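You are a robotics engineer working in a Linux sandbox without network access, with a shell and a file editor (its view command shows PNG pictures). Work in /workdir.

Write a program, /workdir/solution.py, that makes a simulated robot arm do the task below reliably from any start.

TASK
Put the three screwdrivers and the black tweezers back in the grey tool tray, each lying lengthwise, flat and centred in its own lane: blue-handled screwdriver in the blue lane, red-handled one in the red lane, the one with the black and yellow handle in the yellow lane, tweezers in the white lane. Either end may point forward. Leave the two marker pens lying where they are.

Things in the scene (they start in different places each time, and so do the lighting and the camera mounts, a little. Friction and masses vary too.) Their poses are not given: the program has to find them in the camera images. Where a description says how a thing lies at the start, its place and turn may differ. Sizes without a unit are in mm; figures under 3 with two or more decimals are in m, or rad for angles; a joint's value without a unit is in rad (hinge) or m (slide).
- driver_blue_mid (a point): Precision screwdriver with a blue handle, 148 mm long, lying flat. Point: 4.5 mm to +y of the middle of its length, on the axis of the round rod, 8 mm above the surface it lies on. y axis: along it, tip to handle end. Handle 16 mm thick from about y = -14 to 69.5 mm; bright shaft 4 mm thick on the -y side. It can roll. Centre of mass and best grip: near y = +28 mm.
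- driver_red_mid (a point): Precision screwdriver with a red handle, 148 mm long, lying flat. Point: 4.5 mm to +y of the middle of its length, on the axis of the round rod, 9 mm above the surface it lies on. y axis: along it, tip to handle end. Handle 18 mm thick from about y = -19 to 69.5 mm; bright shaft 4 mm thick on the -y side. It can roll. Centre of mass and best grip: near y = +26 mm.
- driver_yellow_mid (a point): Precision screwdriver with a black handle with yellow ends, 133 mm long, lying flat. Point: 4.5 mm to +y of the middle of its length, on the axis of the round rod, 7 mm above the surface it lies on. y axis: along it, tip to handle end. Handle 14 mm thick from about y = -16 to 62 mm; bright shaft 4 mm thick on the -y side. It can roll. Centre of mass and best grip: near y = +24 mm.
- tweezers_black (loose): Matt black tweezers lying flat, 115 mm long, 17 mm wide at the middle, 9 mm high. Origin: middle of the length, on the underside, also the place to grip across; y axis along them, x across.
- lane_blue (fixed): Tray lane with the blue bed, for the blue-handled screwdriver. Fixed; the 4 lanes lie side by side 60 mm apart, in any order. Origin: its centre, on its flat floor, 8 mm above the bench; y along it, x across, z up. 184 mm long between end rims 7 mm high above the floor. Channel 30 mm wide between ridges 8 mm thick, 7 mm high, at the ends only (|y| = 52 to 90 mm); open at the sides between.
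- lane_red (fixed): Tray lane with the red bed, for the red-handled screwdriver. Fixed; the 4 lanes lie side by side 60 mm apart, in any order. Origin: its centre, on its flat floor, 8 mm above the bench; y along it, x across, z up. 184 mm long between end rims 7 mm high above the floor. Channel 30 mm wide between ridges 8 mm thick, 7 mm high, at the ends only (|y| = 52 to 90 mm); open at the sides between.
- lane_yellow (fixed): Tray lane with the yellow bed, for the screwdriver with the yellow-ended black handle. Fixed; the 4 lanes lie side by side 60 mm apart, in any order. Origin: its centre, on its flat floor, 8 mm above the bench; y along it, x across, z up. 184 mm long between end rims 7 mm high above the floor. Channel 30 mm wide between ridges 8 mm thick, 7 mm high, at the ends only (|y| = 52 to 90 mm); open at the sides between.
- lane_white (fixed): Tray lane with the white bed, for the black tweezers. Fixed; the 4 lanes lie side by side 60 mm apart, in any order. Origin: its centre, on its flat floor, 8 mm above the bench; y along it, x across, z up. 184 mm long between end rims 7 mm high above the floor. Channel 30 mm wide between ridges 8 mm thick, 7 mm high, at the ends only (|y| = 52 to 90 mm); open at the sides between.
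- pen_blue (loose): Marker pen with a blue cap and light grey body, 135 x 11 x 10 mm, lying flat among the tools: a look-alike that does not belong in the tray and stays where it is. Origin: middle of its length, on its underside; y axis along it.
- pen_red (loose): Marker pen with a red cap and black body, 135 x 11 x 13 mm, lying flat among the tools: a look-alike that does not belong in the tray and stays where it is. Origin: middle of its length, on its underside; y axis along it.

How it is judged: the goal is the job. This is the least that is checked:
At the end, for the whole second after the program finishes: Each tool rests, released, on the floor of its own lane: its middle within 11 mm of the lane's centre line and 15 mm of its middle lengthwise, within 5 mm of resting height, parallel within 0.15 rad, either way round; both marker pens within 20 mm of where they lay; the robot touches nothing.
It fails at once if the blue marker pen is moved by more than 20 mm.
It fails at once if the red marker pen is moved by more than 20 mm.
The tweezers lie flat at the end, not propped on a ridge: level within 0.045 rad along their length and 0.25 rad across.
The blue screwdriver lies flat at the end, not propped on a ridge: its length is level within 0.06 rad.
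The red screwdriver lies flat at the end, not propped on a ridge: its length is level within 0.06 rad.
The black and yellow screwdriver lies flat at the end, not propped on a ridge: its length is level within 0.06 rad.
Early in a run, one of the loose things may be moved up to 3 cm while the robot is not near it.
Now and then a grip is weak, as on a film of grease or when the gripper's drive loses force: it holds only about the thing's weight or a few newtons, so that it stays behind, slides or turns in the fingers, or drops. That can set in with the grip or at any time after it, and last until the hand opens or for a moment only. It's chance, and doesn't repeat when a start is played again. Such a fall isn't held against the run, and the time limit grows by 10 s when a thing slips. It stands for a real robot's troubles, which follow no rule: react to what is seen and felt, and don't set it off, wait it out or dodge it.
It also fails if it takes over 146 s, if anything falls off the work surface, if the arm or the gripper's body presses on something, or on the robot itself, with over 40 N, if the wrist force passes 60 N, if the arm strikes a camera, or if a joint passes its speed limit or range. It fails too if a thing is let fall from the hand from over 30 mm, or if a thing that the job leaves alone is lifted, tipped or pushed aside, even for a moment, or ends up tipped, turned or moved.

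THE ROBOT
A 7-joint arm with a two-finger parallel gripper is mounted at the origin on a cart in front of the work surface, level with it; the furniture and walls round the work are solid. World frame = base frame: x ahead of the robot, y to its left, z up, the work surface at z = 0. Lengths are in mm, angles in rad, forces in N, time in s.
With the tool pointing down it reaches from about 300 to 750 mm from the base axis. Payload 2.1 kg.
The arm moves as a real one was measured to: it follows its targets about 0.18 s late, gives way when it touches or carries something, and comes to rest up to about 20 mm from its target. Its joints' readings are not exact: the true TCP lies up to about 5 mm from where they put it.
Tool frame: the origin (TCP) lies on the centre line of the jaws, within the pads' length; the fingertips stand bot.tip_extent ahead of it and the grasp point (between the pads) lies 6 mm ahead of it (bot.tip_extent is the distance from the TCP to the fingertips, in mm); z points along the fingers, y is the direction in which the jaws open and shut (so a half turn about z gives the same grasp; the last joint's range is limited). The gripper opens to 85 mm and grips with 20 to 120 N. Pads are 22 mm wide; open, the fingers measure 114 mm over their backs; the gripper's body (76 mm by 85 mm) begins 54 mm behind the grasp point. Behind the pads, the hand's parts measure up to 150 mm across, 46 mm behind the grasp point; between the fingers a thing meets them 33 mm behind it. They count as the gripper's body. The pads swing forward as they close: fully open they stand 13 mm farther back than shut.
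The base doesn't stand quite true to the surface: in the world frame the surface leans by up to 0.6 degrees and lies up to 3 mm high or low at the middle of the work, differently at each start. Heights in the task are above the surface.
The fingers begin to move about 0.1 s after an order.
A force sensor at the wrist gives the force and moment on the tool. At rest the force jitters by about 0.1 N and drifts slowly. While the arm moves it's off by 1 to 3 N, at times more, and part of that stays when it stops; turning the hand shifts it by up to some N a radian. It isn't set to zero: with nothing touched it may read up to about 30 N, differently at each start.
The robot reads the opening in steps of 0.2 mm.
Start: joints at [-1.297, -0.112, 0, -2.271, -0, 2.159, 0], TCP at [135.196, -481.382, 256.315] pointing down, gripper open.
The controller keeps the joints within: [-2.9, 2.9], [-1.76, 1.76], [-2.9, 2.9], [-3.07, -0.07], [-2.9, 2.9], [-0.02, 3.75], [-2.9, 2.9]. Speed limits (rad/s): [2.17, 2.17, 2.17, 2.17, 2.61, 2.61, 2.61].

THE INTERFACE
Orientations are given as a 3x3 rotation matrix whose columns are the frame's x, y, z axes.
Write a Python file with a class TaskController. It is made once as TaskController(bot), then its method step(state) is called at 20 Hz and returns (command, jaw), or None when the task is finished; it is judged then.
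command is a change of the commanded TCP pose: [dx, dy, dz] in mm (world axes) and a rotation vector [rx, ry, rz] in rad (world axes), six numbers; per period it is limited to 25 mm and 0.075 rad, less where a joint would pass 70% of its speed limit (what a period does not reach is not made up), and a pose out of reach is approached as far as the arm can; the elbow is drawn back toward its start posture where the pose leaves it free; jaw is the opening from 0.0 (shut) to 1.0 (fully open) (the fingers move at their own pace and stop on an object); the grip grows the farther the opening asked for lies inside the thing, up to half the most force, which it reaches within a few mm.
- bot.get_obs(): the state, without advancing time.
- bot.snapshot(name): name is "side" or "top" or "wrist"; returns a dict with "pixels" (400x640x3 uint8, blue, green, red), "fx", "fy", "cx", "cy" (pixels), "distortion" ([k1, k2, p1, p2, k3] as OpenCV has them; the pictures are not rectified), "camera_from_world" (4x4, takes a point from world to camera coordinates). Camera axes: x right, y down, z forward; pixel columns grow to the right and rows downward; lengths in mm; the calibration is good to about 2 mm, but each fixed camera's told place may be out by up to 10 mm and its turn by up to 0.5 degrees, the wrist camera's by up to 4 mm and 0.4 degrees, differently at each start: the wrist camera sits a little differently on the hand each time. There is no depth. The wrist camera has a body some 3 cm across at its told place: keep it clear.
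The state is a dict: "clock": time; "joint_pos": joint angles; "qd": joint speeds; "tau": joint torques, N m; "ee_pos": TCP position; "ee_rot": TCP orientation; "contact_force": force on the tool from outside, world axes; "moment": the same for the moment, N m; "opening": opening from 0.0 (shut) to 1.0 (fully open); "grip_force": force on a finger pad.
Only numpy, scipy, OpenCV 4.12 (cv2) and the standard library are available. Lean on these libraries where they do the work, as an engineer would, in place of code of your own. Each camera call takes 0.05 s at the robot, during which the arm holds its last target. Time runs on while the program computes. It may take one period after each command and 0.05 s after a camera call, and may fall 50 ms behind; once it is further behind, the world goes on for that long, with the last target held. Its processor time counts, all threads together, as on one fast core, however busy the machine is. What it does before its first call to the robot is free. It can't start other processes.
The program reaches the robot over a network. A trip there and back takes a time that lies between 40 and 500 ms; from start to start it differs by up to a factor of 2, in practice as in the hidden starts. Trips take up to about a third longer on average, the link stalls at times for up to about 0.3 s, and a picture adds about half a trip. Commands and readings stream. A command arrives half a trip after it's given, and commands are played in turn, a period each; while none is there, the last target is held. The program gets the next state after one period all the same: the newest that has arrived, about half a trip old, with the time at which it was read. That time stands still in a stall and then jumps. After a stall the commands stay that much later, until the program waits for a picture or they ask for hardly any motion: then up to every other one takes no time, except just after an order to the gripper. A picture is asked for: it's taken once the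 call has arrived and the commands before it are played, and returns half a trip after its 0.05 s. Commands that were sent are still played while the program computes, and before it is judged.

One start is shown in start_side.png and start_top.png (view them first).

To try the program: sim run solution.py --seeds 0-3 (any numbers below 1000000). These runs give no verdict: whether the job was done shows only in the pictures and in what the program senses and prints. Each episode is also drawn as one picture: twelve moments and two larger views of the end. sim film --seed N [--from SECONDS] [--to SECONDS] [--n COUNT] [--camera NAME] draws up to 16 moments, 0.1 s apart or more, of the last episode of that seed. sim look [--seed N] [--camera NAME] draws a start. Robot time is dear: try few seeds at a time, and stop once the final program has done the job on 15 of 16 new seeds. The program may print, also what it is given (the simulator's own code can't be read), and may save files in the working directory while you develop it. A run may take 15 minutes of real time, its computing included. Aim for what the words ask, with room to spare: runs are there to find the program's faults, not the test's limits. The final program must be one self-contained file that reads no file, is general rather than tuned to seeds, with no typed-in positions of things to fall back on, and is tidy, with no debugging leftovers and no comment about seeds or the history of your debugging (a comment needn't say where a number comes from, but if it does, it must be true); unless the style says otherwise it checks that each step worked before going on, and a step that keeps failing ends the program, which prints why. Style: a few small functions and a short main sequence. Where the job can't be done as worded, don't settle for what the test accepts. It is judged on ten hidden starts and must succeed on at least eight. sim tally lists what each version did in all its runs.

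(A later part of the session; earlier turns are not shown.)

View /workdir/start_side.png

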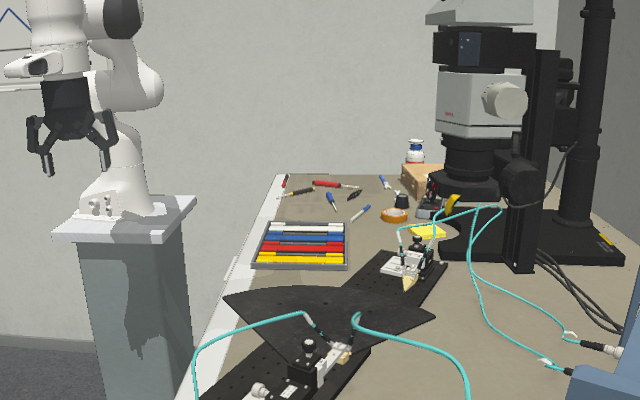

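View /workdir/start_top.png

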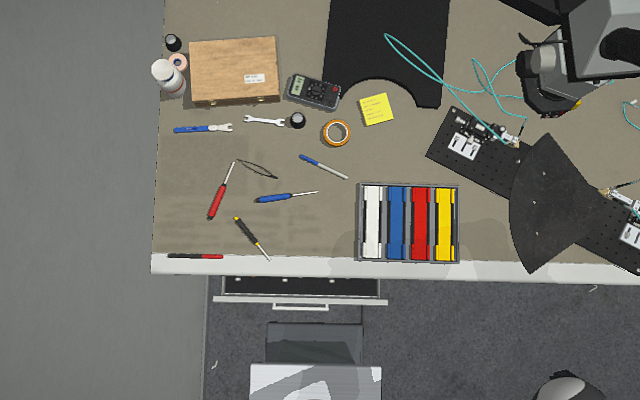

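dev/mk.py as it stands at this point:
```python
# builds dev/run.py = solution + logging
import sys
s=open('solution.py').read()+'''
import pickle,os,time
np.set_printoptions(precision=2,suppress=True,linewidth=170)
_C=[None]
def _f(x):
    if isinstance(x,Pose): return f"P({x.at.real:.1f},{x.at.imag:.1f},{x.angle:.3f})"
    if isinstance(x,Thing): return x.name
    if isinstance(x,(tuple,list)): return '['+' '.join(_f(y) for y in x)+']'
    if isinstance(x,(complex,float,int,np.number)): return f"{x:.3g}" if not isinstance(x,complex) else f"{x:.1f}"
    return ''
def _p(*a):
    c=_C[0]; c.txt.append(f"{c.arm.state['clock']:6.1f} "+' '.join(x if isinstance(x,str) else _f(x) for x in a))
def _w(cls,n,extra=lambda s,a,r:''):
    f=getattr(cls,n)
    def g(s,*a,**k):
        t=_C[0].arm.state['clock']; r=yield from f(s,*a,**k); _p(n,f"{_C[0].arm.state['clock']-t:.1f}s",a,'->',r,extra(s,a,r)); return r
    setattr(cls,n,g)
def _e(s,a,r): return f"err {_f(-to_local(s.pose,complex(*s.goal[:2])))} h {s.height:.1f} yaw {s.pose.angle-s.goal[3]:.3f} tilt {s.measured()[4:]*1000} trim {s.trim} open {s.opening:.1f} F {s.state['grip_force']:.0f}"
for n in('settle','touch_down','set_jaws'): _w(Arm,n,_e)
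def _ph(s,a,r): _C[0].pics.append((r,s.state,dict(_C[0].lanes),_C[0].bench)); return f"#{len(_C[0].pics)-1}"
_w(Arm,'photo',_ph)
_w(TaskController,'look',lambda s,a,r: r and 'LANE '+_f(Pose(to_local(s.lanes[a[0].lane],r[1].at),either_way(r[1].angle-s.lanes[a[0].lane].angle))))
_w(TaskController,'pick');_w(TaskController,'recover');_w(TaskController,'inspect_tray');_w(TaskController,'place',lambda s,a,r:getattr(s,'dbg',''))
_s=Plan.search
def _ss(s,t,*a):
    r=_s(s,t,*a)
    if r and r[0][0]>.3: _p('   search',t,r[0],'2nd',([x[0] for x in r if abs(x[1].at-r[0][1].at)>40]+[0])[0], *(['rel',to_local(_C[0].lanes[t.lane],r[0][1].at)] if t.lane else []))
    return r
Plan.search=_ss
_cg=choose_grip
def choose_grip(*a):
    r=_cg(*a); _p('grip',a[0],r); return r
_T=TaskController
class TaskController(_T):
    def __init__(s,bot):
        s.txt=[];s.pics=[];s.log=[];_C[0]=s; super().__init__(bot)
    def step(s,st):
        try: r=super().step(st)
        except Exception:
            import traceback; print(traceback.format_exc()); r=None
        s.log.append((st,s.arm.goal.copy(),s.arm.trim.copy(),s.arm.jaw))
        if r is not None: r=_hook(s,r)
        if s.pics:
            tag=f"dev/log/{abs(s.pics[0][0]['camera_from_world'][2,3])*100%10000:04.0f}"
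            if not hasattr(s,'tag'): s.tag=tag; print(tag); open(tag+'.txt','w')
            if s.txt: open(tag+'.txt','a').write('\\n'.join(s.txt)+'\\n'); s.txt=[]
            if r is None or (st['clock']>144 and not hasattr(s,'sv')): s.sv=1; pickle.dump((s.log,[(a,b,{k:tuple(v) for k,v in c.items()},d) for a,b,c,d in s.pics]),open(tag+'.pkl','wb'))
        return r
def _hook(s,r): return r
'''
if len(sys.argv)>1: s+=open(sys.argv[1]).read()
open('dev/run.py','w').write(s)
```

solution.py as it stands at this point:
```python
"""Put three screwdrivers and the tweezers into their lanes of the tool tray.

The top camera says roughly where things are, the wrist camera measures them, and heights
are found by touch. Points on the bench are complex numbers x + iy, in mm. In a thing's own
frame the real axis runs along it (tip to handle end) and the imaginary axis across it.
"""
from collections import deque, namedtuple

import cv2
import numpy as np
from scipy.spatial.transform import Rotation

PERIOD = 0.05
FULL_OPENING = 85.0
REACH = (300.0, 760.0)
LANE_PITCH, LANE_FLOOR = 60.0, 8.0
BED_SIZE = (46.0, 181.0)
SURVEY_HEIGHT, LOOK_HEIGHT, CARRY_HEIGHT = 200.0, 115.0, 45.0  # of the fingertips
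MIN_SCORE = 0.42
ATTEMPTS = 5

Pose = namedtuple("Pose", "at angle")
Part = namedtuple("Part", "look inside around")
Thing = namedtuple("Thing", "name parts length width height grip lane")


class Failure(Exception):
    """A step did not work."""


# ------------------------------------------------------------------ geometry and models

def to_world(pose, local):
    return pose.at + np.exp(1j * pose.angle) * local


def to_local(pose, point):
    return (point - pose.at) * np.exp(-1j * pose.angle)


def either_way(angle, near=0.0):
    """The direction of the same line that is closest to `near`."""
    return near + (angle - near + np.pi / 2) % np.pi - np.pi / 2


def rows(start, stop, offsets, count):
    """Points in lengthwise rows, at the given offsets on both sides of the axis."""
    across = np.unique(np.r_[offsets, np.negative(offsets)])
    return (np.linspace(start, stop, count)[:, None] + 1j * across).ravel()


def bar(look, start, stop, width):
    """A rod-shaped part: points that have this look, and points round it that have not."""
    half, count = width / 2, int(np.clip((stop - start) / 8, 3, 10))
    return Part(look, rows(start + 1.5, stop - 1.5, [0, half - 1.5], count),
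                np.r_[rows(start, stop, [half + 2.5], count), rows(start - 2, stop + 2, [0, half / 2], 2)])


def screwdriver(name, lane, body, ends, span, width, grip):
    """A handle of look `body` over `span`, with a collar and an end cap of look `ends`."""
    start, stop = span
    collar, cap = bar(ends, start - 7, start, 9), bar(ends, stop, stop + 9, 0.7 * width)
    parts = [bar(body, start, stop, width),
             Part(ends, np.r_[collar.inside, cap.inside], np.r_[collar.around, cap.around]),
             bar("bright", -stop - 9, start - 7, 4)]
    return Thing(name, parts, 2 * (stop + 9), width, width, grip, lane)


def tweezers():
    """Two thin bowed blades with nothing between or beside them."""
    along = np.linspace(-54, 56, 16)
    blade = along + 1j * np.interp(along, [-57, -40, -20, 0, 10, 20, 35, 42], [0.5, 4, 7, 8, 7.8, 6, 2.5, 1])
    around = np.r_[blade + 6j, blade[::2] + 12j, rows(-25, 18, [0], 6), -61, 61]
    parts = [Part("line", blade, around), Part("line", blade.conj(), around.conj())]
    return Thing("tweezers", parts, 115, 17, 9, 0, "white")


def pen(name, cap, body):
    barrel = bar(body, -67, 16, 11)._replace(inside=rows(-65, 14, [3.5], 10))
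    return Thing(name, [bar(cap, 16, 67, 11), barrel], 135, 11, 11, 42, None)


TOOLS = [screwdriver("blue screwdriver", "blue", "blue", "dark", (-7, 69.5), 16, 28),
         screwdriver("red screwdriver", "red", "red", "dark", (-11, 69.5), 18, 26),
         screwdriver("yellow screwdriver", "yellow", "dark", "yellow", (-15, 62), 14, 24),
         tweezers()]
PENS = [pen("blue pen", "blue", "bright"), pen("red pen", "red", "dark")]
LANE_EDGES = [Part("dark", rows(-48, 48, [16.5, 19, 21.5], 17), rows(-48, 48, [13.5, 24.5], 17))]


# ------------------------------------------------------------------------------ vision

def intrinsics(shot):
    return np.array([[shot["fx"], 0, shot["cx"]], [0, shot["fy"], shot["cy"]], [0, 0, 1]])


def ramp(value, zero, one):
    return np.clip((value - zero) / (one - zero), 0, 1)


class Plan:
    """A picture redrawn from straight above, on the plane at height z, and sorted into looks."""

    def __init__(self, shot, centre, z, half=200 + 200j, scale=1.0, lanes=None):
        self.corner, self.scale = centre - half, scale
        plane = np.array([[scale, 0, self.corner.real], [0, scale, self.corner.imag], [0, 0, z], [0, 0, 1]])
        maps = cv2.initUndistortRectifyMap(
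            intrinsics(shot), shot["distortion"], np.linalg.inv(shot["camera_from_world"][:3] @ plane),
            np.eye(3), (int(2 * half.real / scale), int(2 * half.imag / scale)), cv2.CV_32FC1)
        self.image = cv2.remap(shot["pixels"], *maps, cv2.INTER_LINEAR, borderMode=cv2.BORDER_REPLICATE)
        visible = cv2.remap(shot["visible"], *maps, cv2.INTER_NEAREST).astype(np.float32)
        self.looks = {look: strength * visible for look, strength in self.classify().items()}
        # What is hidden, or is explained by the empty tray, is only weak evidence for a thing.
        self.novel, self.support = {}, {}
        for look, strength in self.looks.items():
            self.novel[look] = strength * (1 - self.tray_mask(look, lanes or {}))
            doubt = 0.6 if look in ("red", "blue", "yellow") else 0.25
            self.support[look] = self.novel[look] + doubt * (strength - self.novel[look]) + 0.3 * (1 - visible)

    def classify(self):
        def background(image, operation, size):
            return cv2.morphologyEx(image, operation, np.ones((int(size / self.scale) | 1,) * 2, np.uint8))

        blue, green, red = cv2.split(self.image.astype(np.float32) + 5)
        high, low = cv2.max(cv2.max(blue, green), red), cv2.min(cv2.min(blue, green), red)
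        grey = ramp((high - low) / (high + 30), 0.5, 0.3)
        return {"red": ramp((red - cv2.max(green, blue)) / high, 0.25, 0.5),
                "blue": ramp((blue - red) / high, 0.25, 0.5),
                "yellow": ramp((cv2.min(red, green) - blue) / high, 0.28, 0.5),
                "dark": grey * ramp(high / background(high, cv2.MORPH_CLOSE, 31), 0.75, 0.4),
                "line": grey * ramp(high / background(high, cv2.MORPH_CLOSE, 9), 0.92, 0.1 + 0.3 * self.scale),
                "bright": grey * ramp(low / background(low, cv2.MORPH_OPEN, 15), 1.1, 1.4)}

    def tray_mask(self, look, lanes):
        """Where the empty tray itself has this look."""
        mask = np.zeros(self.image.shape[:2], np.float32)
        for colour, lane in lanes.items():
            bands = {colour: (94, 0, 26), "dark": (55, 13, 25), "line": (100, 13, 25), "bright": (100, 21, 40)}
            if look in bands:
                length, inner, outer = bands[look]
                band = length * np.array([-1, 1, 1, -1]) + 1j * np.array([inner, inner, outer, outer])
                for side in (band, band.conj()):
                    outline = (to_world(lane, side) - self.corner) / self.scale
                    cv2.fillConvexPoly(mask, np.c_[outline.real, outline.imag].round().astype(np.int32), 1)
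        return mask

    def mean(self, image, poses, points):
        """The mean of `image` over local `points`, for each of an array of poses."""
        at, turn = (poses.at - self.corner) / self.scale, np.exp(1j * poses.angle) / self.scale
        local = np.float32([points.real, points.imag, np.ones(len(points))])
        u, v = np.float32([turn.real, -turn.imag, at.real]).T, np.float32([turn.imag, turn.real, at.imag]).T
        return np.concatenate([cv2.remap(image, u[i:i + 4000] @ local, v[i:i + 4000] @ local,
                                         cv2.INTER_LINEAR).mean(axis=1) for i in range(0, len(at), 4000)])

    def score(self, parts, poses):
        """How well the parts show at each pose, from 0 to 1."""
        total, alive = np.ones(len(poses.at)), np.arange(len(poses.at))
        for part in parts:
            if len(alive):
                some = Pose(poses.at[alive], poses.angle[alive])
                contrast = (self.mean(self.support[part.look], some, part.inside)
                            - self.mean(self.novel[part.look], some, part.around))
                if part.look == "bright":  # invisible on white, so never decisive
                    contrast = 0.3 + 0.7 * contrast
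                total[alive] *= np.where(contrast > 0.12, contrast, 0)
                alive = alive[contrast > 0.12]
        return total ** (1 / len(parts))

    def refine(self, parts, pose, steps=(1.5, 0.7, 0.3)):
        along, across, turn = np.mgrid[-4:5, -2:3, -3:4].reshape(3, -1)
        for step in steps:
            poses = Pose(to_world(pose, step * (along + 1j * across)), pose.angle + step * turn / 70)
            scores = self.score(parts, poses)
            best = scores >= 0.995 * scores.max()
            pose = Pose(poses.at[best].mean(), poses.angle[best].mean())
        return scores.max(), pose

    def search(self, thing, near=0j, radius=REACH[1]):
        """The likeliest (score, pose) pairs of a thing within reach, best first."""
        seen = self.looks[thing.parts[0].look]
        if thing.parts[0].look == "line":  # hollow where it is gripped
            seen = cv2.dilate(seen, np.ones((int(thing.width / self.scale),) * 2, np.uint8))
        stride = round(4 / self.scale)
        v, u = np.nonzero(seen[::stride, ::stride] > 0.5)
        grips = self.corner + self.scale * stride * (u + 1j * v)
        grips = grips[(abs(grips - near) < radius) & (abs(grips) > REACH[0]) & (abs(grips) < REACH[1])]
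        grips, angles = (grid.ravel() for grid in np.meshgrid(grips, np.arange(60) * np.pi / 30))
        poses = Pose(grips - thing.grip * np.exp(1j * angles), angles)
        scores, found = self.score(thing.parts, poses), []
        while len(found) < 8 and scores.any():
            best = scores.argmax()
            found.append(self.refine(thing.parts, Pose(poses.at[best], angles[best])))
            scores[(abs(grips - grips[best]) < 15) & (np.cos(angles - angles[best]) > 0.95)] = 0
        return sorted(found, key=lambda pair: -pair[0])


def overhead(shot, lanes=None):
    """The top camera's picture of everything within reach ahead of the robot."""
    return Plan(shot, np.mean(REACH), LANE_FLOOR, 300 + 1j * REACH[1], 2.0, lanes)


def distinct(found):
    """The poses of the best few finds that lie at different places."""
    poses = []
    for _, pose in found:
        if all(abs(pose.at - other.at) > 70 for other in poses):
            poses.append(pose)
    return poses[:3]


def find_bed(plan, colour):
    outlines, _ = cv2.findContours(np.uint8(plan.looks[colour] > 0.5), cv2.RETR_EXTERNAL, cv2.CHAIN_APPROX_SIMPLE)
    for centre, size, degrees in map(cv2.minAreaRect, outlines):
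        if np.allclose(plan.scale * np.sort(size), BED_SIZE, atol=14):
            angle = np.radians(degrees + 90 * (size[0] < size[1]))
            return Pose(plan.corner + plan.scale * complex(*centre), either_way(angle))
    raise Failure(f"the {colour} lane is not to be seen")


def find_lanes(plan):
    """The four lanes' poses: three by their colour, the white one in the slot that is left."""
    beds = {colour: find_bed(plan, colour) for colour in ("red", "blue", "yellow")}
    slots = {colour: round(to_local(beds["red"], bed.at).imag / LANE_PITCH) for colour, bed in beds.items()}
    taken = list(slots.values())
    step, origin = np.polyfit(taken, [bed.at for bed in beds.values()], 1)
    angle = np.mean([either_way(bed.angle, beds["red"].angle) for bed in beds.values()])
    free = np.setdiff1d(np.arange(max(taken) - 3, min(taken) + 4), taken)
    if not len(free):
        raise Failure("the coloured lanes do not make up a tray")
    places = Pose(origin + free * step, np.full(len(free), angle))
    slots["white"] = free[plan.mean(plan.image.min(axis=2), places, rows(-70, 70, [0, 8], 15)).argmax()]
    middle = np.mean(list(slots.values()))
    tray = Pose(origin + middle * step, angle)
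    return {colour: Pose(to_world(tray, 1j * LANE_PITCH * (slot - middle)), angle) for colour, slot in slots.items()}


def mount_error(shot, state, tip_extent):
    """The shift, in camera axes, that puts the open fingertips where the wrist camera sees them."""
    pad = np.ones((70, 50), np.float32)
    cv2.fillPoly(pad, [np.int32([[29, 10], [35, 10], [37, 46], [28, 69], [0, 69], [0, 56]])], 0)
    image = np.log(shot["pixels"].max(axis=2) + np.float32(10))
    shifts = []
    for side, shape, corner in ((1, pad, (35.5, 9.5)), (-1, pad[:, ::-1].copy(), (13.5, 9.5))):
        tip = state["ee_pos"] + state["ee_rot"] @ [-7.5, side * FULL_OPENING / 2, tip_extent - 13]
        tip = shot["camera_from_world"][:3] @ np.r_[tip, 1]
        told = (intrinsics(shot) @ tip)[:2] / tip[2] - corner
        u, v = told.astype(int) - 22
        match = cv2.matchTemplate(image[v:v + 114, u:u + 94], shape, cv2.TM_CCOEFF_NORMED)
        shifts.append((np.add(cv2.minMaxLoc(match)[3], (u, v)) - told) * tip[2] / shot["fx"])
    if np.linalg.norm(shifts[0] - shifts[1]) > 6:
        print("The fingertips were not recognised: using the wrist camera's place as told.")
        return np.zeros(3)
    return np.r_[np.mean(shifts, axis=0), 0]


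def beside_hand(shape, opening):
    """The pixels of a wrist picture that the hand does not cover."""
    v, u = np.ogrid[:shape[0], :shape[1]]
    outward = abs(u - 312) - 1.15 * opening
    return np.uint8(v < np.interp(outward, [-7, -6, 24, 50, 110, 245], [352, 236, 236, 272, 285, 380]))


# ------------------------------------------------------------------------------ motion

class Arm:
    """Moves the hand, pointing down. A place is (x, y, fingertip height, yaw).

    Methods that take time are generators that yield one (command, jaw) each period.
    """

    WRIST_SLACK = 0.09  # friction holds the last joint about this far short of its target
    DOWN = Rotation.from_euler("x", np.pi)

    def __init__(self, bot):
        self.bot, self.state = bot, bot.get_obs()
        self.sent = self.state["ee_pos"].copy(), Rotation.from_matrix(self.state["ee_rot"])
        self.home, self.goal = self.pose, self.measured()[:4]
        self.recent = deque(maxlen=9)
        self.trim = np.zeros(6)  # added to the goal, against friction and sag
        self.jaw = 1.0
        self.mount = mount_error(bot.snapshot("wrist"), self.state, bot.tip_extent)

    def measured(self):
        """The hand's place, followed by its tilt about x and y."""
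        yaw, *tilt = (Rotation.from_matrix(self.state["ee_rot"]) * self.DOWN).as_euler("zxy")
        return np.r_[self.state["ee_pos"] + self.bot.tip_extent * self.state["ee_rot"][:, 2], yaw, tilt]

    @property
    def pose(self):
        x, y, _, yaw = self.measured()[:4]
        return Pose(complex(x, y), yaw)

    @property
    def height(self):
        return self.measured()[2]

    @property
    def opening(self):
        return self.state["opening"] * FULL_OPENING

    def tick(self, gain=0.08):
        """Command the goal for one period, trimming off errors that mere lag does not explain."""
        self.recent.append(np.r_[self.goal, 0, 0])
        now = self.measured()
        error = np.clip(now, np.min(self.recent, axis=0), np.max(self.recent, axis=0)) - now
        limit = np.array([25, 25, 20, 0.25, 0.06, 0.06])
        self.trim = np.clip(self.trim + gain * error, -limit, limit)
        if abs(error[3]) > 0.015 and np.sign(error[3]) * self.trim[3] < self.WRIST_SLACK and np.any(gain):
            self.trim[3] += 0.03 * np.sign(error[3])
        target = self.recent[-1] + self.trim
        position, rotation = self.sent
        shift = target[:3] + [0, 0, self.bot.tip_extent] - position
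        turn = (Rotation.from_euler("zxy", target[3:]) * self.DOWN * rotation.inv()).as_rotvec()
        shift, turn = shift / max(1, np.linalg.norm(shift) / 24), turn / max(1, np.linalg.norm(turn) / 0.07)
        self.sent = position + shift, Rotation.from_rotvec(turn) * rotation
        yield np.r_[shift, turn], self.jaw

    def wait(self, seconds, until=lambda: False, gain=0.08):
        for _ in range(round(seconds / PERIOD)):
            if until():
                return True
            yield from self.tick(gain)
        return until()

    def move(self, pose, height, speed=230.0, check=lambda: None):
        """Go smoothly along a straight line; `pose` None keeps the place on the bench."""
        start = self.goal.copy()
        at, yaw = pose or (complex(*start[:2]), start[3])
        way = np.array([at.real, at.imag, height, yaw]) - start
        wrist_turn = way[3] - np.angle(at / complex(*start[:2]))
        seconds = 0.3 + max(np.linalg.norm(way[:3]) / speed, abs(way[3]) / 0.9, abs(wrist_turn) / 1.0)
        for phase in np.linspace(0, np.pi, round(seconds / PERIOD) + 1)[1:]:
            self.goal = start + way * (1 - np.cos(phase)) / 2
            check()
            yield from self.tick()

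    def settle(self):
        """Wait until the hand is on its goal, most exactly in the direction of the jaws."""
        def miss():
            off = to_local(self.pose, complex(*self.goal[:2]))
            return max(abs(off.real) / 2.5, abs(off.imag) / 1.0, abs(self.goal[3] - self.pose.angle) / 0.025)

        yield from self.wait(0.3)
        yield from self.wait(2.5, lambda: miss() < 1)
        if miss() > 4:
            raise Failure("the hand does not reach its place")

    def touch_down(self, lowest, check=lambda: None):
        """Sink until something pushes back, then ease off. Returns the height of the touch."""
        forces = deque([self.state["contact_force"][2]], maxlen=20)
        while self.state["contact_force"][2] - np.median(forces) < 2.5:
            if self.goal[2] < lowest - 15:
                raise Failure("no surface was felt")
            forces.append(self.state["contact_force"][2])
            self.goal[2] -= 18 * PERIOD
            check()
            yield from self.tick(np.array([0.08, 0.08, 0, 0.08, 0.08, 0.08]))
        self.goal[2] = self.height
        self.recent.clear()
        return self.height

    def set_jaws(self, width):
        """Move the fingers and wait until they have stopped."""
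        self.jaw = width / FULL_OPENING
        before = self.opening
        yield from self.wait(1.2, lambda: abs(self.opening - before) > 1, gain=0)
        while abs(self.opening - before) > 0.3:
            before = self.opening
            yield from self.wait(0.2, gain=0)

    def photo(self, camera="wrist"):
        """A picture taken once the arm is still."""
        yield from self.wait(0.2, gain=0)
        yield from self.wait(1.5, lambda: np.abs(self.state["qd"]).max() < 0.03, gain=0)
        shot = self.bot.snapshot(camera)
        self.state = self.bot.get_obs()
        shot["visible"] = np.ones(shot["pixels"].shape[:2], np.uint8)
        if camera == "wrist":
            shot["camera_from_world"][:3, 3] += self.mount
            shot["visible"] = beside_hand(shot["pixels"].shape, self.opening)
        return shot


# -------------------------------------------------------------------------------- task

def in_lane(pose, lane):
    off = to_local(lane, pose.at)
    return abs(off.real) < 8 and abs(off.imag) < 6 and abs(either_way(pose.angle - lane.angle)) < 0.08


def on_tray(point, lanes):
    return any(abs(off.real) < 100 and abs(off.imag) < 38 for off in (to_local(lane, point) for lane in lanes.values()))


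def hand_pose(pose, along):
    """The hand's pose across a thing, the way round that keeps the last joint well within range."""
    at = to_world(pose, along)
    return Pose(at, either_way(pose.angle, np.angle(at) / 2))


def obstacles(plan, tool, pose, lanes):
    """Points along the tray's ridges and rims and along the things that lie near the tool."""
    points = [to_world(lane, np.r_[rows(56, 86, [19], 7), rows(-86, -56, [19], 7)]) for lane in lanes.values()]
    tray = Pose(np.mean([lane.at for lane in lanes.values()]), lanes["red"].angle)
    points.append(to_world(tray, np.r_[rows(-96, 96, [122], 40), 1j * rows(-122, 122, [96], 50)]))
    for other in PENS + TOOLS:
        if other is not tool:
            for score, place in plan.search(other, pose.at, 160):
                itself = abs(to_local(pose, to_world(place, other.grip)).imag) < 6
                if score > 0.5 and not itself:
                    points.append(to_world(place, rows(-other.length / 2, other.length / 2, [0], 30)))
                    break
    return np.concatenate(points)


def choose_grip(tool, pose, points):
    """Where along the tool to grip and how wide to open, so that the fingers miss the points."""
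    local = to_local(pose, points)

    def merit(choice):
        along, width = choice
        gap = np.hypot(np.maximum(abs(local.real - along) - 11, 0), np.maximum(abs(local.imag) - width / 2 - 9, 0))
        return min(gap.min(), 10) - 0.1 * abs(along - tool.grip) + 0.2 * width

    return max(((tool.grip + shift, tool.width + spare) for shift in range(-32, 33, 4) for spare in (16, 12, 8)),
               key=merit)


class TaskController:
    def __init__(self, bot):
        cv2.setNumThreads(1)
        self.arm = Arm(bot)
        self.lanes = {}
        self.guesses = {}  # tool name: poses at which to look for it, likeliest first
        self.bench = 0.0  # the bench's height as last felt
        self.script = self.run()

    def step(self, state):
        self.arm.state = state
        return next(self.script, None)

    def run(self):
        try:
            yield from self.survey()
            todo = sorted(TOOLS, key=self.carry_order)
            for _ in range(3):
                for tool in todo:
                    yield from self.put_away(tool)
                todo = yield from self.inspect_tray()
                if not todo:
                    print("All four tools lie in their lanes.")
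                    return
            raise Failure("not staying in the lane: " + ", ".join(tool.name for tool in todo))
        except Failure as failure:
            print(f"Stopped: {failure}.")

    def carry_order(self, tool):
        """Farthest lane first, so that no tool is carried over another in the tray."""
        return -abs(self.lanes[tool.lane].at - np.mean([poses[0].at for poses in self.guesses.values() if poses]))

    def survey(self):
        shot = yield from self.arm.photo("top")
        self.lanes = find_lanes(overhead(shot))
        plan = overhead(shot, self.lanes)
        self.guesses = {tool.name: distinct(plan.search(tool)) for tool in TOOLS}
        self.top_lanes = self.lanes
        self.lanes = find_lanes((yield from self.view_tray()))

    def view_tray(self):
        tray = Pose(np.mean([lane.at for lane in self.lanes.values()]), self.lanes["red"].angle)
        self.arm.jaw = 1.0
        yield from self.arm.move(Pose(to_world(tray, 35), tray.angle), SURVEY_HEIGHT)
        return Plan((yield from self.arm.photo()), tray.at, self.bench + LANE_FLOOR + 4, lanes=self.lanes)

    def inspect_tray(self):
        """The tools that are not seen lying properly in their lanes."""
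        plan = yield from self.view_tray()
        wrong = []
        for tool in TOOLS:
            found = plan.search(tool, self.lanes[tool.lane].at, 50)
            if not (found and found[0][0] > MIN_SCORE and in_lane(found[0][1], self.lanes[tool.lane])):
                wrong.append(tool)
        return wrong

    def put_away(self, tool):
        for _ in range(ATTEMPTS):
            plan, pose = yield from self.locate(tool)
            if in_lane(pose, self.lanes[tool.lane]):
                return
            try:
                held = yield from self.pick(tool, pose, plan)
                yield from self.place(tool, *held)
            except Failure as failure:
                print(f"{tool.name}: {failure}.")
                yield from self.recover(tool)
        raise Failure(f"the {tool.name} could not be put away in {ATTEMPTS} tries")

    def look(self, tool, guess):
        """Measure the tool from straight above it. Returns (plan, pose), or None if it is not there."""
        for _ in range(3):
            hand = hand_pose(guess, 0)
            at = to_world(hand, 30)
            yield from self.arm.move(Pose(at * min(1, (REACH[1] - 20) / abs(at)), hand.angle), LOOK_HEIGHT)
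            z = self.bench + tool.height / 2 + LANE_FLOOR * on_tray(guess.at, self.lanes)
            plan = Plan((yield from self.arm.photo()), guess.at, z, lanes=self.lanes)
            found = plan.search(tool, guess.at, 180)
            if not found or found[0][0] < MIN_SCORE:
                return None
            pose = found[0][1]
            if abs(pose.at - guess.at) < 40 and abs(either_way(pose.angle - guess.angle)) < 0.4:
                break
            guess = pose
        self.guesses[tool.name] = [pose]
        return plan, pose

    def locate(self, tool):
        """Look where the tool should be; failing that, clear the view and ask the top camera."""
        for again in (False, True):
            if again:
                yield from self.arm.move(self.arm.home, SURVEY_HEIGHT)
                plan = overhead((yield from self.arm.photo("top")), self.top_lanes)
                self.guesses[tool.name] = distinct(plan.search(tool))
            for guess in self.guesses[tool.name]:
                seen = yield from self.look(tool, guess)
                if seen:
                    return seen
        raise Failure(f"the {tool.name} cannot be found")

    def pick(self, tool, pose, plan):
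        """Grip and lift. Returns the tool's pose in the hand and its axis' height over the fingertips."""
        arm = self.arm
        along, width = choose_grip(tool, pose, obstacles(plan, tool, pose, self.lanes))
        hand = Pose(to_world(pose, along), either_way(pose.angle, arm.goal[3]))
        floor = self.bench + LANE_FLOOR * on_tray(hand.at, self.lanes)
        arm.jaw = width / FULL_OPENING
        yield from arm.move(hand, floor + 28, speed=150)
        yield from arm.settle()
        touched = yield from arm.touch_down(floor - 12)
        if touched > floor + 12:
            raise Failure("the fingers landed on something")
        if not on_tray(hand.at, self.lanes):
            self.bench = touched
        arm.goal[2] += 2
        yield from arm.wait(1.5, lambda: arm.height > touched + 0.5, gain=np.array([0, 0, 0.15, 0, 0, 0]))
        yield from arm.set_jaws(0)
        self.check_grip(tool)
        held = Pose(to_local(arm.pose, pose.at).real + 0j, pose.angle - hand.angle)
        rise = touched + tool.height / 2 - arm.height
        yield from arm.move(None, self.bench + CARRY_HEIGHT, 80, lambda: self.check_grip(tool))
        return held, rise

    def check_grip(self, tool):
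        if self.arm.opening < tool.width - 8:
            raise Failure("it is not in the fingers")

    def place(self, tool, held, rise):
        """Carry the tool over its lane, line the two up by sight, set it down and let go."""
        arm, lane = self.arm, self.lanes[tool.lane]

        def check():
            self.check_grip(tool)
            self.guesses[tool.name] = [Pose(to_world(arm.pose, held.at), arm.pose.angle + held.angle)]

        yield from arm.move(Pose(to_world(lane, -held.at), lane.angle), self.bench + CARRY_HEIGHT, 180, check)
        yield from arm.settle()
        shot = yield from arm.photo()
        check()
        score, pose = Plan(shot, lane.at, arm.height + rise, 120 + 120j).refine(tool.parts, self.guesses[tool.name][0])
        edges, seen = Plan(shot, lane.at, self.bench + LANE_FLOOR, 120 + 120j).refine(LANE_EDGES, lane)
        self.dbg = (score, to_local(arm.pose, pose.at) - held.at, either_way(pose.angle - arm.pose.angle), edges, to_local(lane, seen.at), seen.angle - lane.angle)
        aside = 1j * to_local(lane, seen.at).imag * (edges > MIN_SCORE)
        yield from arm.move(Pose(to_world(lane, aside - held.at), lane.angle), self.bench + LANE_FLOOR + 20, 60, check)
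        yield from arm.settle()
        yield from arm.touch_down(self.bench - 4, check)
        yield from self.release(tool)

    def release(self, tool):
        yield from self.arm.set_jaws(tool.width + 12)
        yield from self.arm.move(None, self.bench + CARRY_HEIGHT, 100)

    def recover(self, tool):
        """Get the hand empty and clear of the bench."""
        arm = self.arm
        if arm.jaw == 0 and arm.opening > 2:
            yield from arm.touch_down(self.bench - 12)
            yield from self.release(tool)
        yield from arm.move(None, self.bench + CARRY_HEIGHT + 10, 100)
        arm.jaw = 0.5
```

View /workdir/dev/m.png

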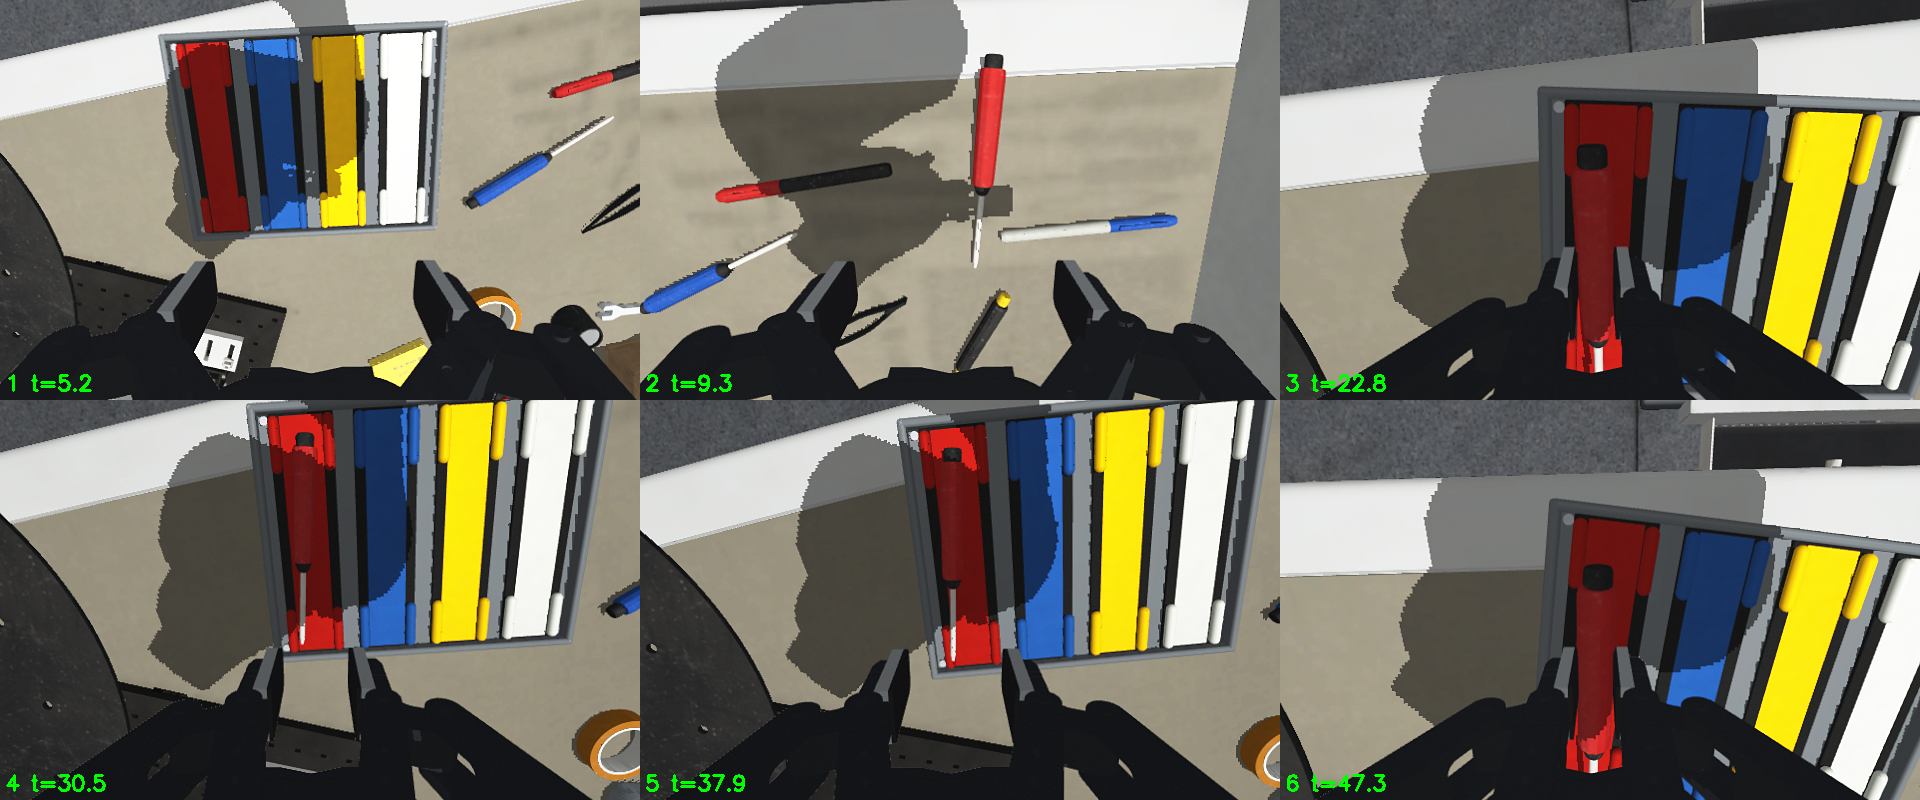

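```bash
cd /workdir; python3 - <<'E'
s=open('solution.py').read()
a=s.index('class Arm:'); b=s.index('# -------------------------------------------------------------------------------- task')
s=s[:a]+'''class Arm:
    """Moves the hand, pointing down. Its place is (x, y, height, yaw) of the fingertips.

    Methods that take time are generators that yield one (command, jaw) each period.
    """

    def __init__(self, bot):
        self.bot, self.state = bot, bot.get_obs()
        self.home, self.goal, self.sent = self.pose, self.place, self.place
        self.trim = np.zeros(4)  # added to the goal, against friction and sag
        self.jaw = FULL_OPENING
        self.mount = mount_error(bot.snapshot("wrist"), self.state, bot.tip_extent)

    @property
    def place(self):
        axes = self.state["ee_rot"]
        return np.r_[self.state["ee_pos"] + self.bot.tip_extent * axes[:, 2], np.arctan2(axes[1, 0], axes[0, 0])]

    @property
    def pose(self):
        x, y, _, yaw = self.place
        return Pose(complex(x, y), yaw)

    @property
    def height(self):
        return self.place[2]

    @property
    def opening(self):
        return self.state["opening"] * FULL_OPENING

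    def tick(self):
        change = np.clip(self.goal + self.trim - self.sent, -MAX_STEP, MAX_STEP)
        self.sent += change
        yield np.r_[change[:3], 0, 0, change[3]], self.jaw / FULL_OPENING

    def wait(self, seconds, until=lambda: False):
        end = self.state["clock"] + seconds
        while self.state["clock"] < end and not until():
            yield from self.tick()

    def move(self, pose, height, speed=230.0, check=lambda: None):
        """Go smoothly along a straight line; with `pose` None, straight up or down."""
        start = self.goal.copy()
        at, yaw = pose or (complex(*start[:2]), start[3])
        way = np.array([at.real, at.imag, height, yaw]) - start
        wrist_turn = way[3] - np.angle(at / complex(*start[:2]))
        seconds = 0.3 + max(np.linalg.norm(way[:3]) / speed, abs(way[3]) / 0.9, abs(wrist_turn) / 1.0)
        for phase in np.linspace(0, np.pi, round(seconds / PERIOD) + 1)[1:]:
            self.goal = start + way * (1 - np.cos(phase)) / 2
            yield from self.tick()
            check()

    def settle(self):
        """Wait until the hand has come to rest."""
        yield from self.wait(0.2)
        for _ in range(20):
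            before = self.place
            yield from self.wait(0.12)
            if np.all(abs(self.place - before) < [0.5, 0.5, 0.5, 0.003]):
                return

    def touch_down(self, floor, check=lambda: None):
        """Sink, keeping on the goal's vertical, until something pushes back near height `floor`."""
        forces = deque([self.state["contact_force"][2]], maxlen=25)
        started, pushes = self.state["clock"], 0
        while pushes < 3:
            error = self.goal - self.place
            if self.height < floor - 15 or self.state["clock"] > started + 10:
                raise Failure("the hand did not get down to the surface")
            if self.state["clock"] > started + 0.4:
                self.trim += [0.07, 0.07, 0, 0.09] * np.clip(error, -TRIM_RANGE, TRIM_RANGE)
            off_line = abs(to_local(self.pose, complex(*self.goal[:2])).imag) > 2.5 or abs(error[3]) > 0.04
            if self.height > floor + 45:
                self.goal[2] -= 35 * PERIOD
            elif not off_line or self.height < floor + 20:
                self.goal[2] -= 18 * PERIOD
            yield from self.tick()
            check()
            forces.append(self.state["contact_force"][2])
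            pushes = pushes + 1 if forces[-1] - np.median(forces) > TOUCH_FORCE or error[2] < -40 else 0
        self.goal[2] = self.height

    def set_jaws(self, width):
        """Move the fingers and wait until they have stopped."""
        self.jaw, before = width, self.opening
        yield from self.wait(1.5, lambda: abs(self.opening - before) > 1)
        while abs(self.opening - before) > 0.5:
            before = self.opening
            yield from self.wait(0.12)

    def photo(self, camera="wrist"):
        yield from self.settle()
        shot = self.bot.snapshot(camera)
        self.state = self.bot.get_obs()
        shot["visible"] = np.ones(shot["pixels"].shape[:2], np.uint8)
        if camera == "wrist":
            shot["camera_from_world"][:3, 3] += self.mount
            shot["visible"] = beside_hand(shot["pixels"].shape, self.opening)
        return shot


'''+s[b:]
s=s.replace("from scipy.spatial.transform import Rotation\n","")
s=s.replace("MIN_SCORE = 0.42\n","MAX_STEP = np.array([20, 20, 12, 0.072])\nTRIM_RANGE = np.array([5, 5, 5, 0.04])\nTOUCH_FORCE = 2.5\nMIN_SCORE = 0.48\n")
s=s.replace("self.arm.jaw = 1.0","self.arm.jaw = FULL_OPENING").replace("arm.jaw = 0.5","arm.jaw = FULL_OPENING / 2").replace("score > 0.5 and","score > 0.6 and")
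a=s.index("        arm.jaw = width / FULL_OPENING"); b=s.index("        if touched > floor")
s=s[:a]+'''        arm.jaw = width
        yield from arm.move(hand, floor + 70, speed=150)
        yield from arm.touch_down(floor)
        touched = arm.height
'''+s[b:]
s=s.replace('''        arm.goal[2] += 2
        yield from arm.wait(1.5, lambda: arm.height > touched + 0.5, gain=np.array([0, 0, 0.15, 0, 0, 0]))
''','''        arm.goal[2] += 3  # takes the load off the fingertips
''')
s=s.replace('''180, check)
        yield from arm.settle()
''','''180, check)
''')
s=s.replace('''self.bench + LANE_FLOOR + 20, 60, check)
        yield from arm.settle()
        yield from arm.touch_down(self.bench - 4, check)''','''arm.goal[2] - 5, 60, check)
        yield from arm.touch_down(self.bench + LANE_FLOOR, check)''').replace("touch_down(self.bench - 12)","touch_down(self.bench)")
s=s.replace("arm.height + rise, 120 + 120j)","arm.height + rise, 120 + 120j, lanes=self.lanes)")
open('solution.py','w').write(s)
m=open('dev/mk.py').read().replace("{s.measured()[4:]*1000}","{s.state['ee_rot'][:2,2]*1000}").replace("('settle','touch_down'","('touch_down'")
m=m.replace("if r and r[0][0]>.3:","if r and (r[0][0]>.55 or (len(a)<2 or a[1]!=160)):")
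open('dev/mk.py','w').write(m)
E
python3 dev/mk.py; time sim run dev/run.py --seeds 0; cat dev/log/*.txt
```

```text
seed 0: ran (80.39 s, 1.03 s of it while the program computed)
  peaks (forces smoothed over 0.04 s; joint_speed as a share of its limit): {'wrist_N': 11.62, 'joint_speed': 0.51}
  printed:
    dev/log/0417
    All four tools lie in their lanes.
seed 0 drawn, picture: /workdir/pics/film_12_0.png
1 run
   0.7 photo 0.6s [] ->  #0
   0.7    search blue screwdriver [0.81 P(559.8,17.4,5.113)] 2nd 0.529 rel 33.8+255.9j
   0.7    search red screwdriver [0.814 P(475.2,226.5,3.027)] 2nd 0.609 rel -81.5+509.8j
   0.7    search yellow screwdriver [0.808 P(652.9,219.7,2.641)] 2nd 0.547 rel 95.2+410.0j
   0.7    search tweezers [0.948 P(619.8,120.0,2.064)] 2nd 0.569 rel 77.6+246.4j
   4.4 photo 0.9s [] ->  #1
   7.5 photo 1.0s [] ->  #2
   7.5    search red screwdriver [0.667 P(485.2,235.3,3.053)] 2nd 0.461 rel -61.5+529.5j
   7.5 look 3.2s [red screwdriver P(475.2,226.5,3.027)] -> [ P(485.2,235.3,3.053)] LANE P(-61.5,529.5,0.038)
   7.5    search blue pen [0.837 P(533.0,318.5,1.679)] 2nd 0.532
   7.5 grip red screwdriver [26 34]
  11.6 touch_down 3.2s [0] ->  err -0.2+0.4j h 5.5 yaw -0.006 tilt [-8.13 -9.15] trim [ 7.53  7.07  0.   -0.02] open 34.0 F 4
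  12.2 set_jaws 0.6s [0] ->  err 2.1+2.3j h 7.4 yaw -0.011 tilt [-3.41 -6.66] trim [ 7.53  7.07  0.   -0.02] open 15.6 F 59
  13.0 pick 5.4s [red screwdriver P(485.2,235.3,3.053) ] -> [P(23.9,0.0,3.142) 7.18] 
  17.2 photo 1.0s [] ->  #3
  21.8 touch_down 4.2s [13.5 ] ->  err -0.1-0.2j h 18.0 yaw 0.004 tilt [-9.79 10.96] trim [ 7.   -7.02  0.    0.02] open 15.4 F 61
  22.4 set_jaws 0.6s [30] ->  err 1.1-0.8j h 18.4 yaw 0.005 tilt [-7.63  9.91] trim [ 7.   -7.02  0.    0.02] open 30.0 F 0
  23.0 place 10.0s [red screwdriver P(23.9,0.0,3.142) 7.18] ->  [0.515 -2.7+1.7j 0.0258 0.54 -3.2+4.8j -0.0309]
  24.7 photo 1.0s [] ->  #4
  24.7    search red screwdriver [0.782 P(476.5,-296.5,3.017)] 2nd 0.545 rel -3.1+0.9j
  24.7 look 1.7s [red screwdriver P(480.0,-293.1,3.019)] -> [ P(476.5,-296.5,3.017)] LANE P(-3.1,0.9,0.002)
  27.5 photo 1.0s [] ->  #5
  27.5    search blue screwdriver [0.84 P(556.5,11.7,5.146)] 2nd 0.594 rel 37.3+256.7j
  27.5 look 2.8s [blue screwdriver P(559.8,17.4,5.113)] -> [ P(556.5,11.7,5.146)] LANE P(37.3,256.7,-1.010)
  27.5    search blue pen [0.675 P(545.3,31.7,5.179)] 2nd 0.483
  27.5    search red pen [0.663 P(483.2,96.0,4.842)] 2nd 0.31
  27.5    search tweezers [0.846 P(612.7,115.6,2.099)] 2nd 0 rel 80.0+246.9j
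  27.5 grip blue screwdriver [28 32]
  31.6 touch_down 3.4s [5.54] ->  err -0.6-2.2j h 4.6 yaw 0.005 tilt [-12.86  10.09] trim [ 4.18 -1.22  0.    0.  ] open 32.0 F 2
  32.4 set_jaws 0.8s [0] ->  err 0.3+0.0j h 5.9 yaw 0.006 tilt [-7.04  8.77] trim [ 4.18 -1.22  0.    0.  ] open 13.4 F 59
  33.2 pick 5.7s [blue screwdriver P(556.5,11.7,5.146) ] -> [P(-28.3,0.0,6.283) 6.74] 
  35.9 photo 1.0s [] ->  #6
  38.6 touch_down 2.3s [12.6 ] ->  err -1.0+0.1j h 12.5 yaw 0.002 tilt [-10.59   9.59] trim [ 8.01 -5.15  0.    0.02] open 13.4 F 60
  39.2 set_jaws 0.6s [28] ->  err 0.8-0.8j h 13.3 yaw 0.002 tilt [-8.49  7.01] trim [ 8.01 -5.15  0.    0.02] open 28.0 F 0
  39.8 place 6.6s [blue screwdriver P(-28.3,0.0,6.283) 6.74] ->  [0.655 -1.7+0.9j 0.0121 0.847 -1.2+4.6j -0.00176]
  41.1 photo 0.7s [] ->  #7
  41.1    search blue screwdriver [0.77 P(483.1,-235.3,6.152)] 2nd 0.531 rel -4.3+2.5j
  41.1 look 1.3s [blue screwdriver P(486.6,-233.5,6.158)] -> [ P(483.1,-235.3,6.152)] LANE P(-4.3,2.5,-0.005)
  44.4 photo 0.9s [] ->  #8
  44.4    search yellow screwdriver [0.962 P(649.4,214.7,2.661)] 2nd 0.702 rel 103.9+409.8j
  44.4 look 3.3s [yellow screwdriver P(652.9,219.7,2.641)] -> [ P(649.4,214.7,2.661)] LANE P(103.9,409.8,-0.354)
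  44.4    search tweezers [0.931 P(619.2,113.8,2.087)] 2nd 0.3 rel 86.7+245.9j
  44.4 grip yellow screwdriver [24 30]
  48.9 touch_down 3.6s [4.6] ->  err -1.4-1.1j h 6.9 yaw -0.006 tilt [-10.66  -9.04] trim [ 3.26  3.87  0.   -0.01] open 30.0 F 2
  49.5 set_jaws 0.7s [0] ->  err -0.8+0.7j h 7.9 yaw -0.006 tilt [-6.02 -7.25] trim [ 3.26  3.87  0.   -0.01] open 11.4 F 59
  50.3 pick 5.9s [yellow screwdriver P(649.4,214.7,2.661) ] -> [P(24.8,0.0,3.142) 6.03] 
  53.8 photo 0.8s [] ->  #9
  57.6 touch_down 3.4s [14.9 ] ->  err -3.4+0.9j h 12.4 yaw -0.000 tilt [-13.47   1.5 ] trim [ 5.83 -2.9   0.    0.02] open 11.4 F 59
  58.1 set_jaws 0.5s [26] ->  err -1.5+0.6j h 13.3 yaw -0.000 tilt [-10.36   1.2 ] trim [ 5.83 -2.9   0.    0.02] open 26.0 F 0
  58.8 place 8.5s [yellow screwdriver P(24.8,0.0,3.142) 6.03] ->  [0.533 2.1+1.0j -0.0218 0.435 -0.7+4.8j -0.0239]
  60.2 photo 0.7s [] ->  #10
  60.2    search yellow screwdriver [0.815 P(488.9,-181.4,3.008)] 2nd 0.601 rel -5.3-3.3j
  60.2 look 1.4s [yellow screwdriver P(491.3,-177.4,3.015)] -> [ P(488.9,-181.4,3.008)] LANE P(-5.3,-3.3,-0.007)
  63.0 photo 1.0s [] ->  #11
  63.0    search tweezers [0.829 P(615.2,117.7,2.093)] 2nd 0.394 rel 82.2+249.3j
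  63.0 look 2.8s [tweezers P(619.8,120.0,2.064)] -> [ P(615.2,117.7,2.093)] LANE P(82.2,249.3,-0.922)
  63.0    search red pen [0.964 P(484.6,92.7,4.834)] 2nd 0
  63.0 grip tweezers [0 33]
  67.3 touch_down 3.6s [6.94] ->  err -0.5-1.1j h 5.7 yaw -0.001 tilt [-15.75   9.82] trim [ 3.81  0.58  0.   -0.01] open 33.0 F 2
  68.0 set_jaws 0.7s [0] ->  err 0.1+1.4j h 7.0 yaw 0.000 tilt [-7.62 10.7 ] trim [ 3.81  0.58  0.   -0.01] open 14.4 F 60
  68.8 pick 5.8s [tweezers P(615.2,117.7,2.093) ] -> [P(-0.1,0.0,3.142) 3.25] 
  71.5 photo 1.0s [] ->  #12
  74.4 touch_down 2.4s [13.7 ] ->  err -0.1+0.9j h 12.5 yaw 0.002 tilt [-7.71  7.73] trim [ 2.37 -2.18  0.    0.02] open 16.6 F 6
  75.1 set_jaws 0.8s [29] ->  err 0.9-0.2j h 12.4 yaw 0.001 tilt [-3.78  6.  ] trim [ 2.37 -2.18  0.    0.02] open 29.0 F 0
  75.8 place 7.0s [tweezers P(-0.1,0.0,3.142) 3.25] ->  [0.539 -1.8+0.0j -0.005 0.496 2.3+4.6j -0.0404]
  77.3 photo 0.8s [] ->  #13
  77.3    search tweezers [0.705 P(499.9,-117.4,3.011)] 2nd 0.419 rel -2.5+1.5j
  77.3 look 1.5s [tweezers P(502.7,-113.7,3.017)] -> [ P(499.9,-117.4,3.011)] LANE P(-2.5,1.5,-0.004)
  78.9 photo 0.7s [] ->  #14
  78.9    search blue screwdriver [0.783 P(484.1,-238.5,6.153)] 2nd 0.509 rel -2.8-0.6j
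  78.9    search red screwdriver [0.727 P(479.8,-301.1,3.008)] 2nd 0.574 rel 0.8-3.3j
  78.9    search yellow screwdriver [0.806 P(487.9,-183.6,3.010)] 2nd 0.562 rel -6.1-5.7j
  78.9    search tweezers [0.918 P(500.4,-120.6,3.007)] 2nd 0.387 rel -1.6-1.6j
  78.9 inspect_tray 1.6s [] -> [] 

real	2m1.066s
user	0m0.048s
sys	0m0.000s
```

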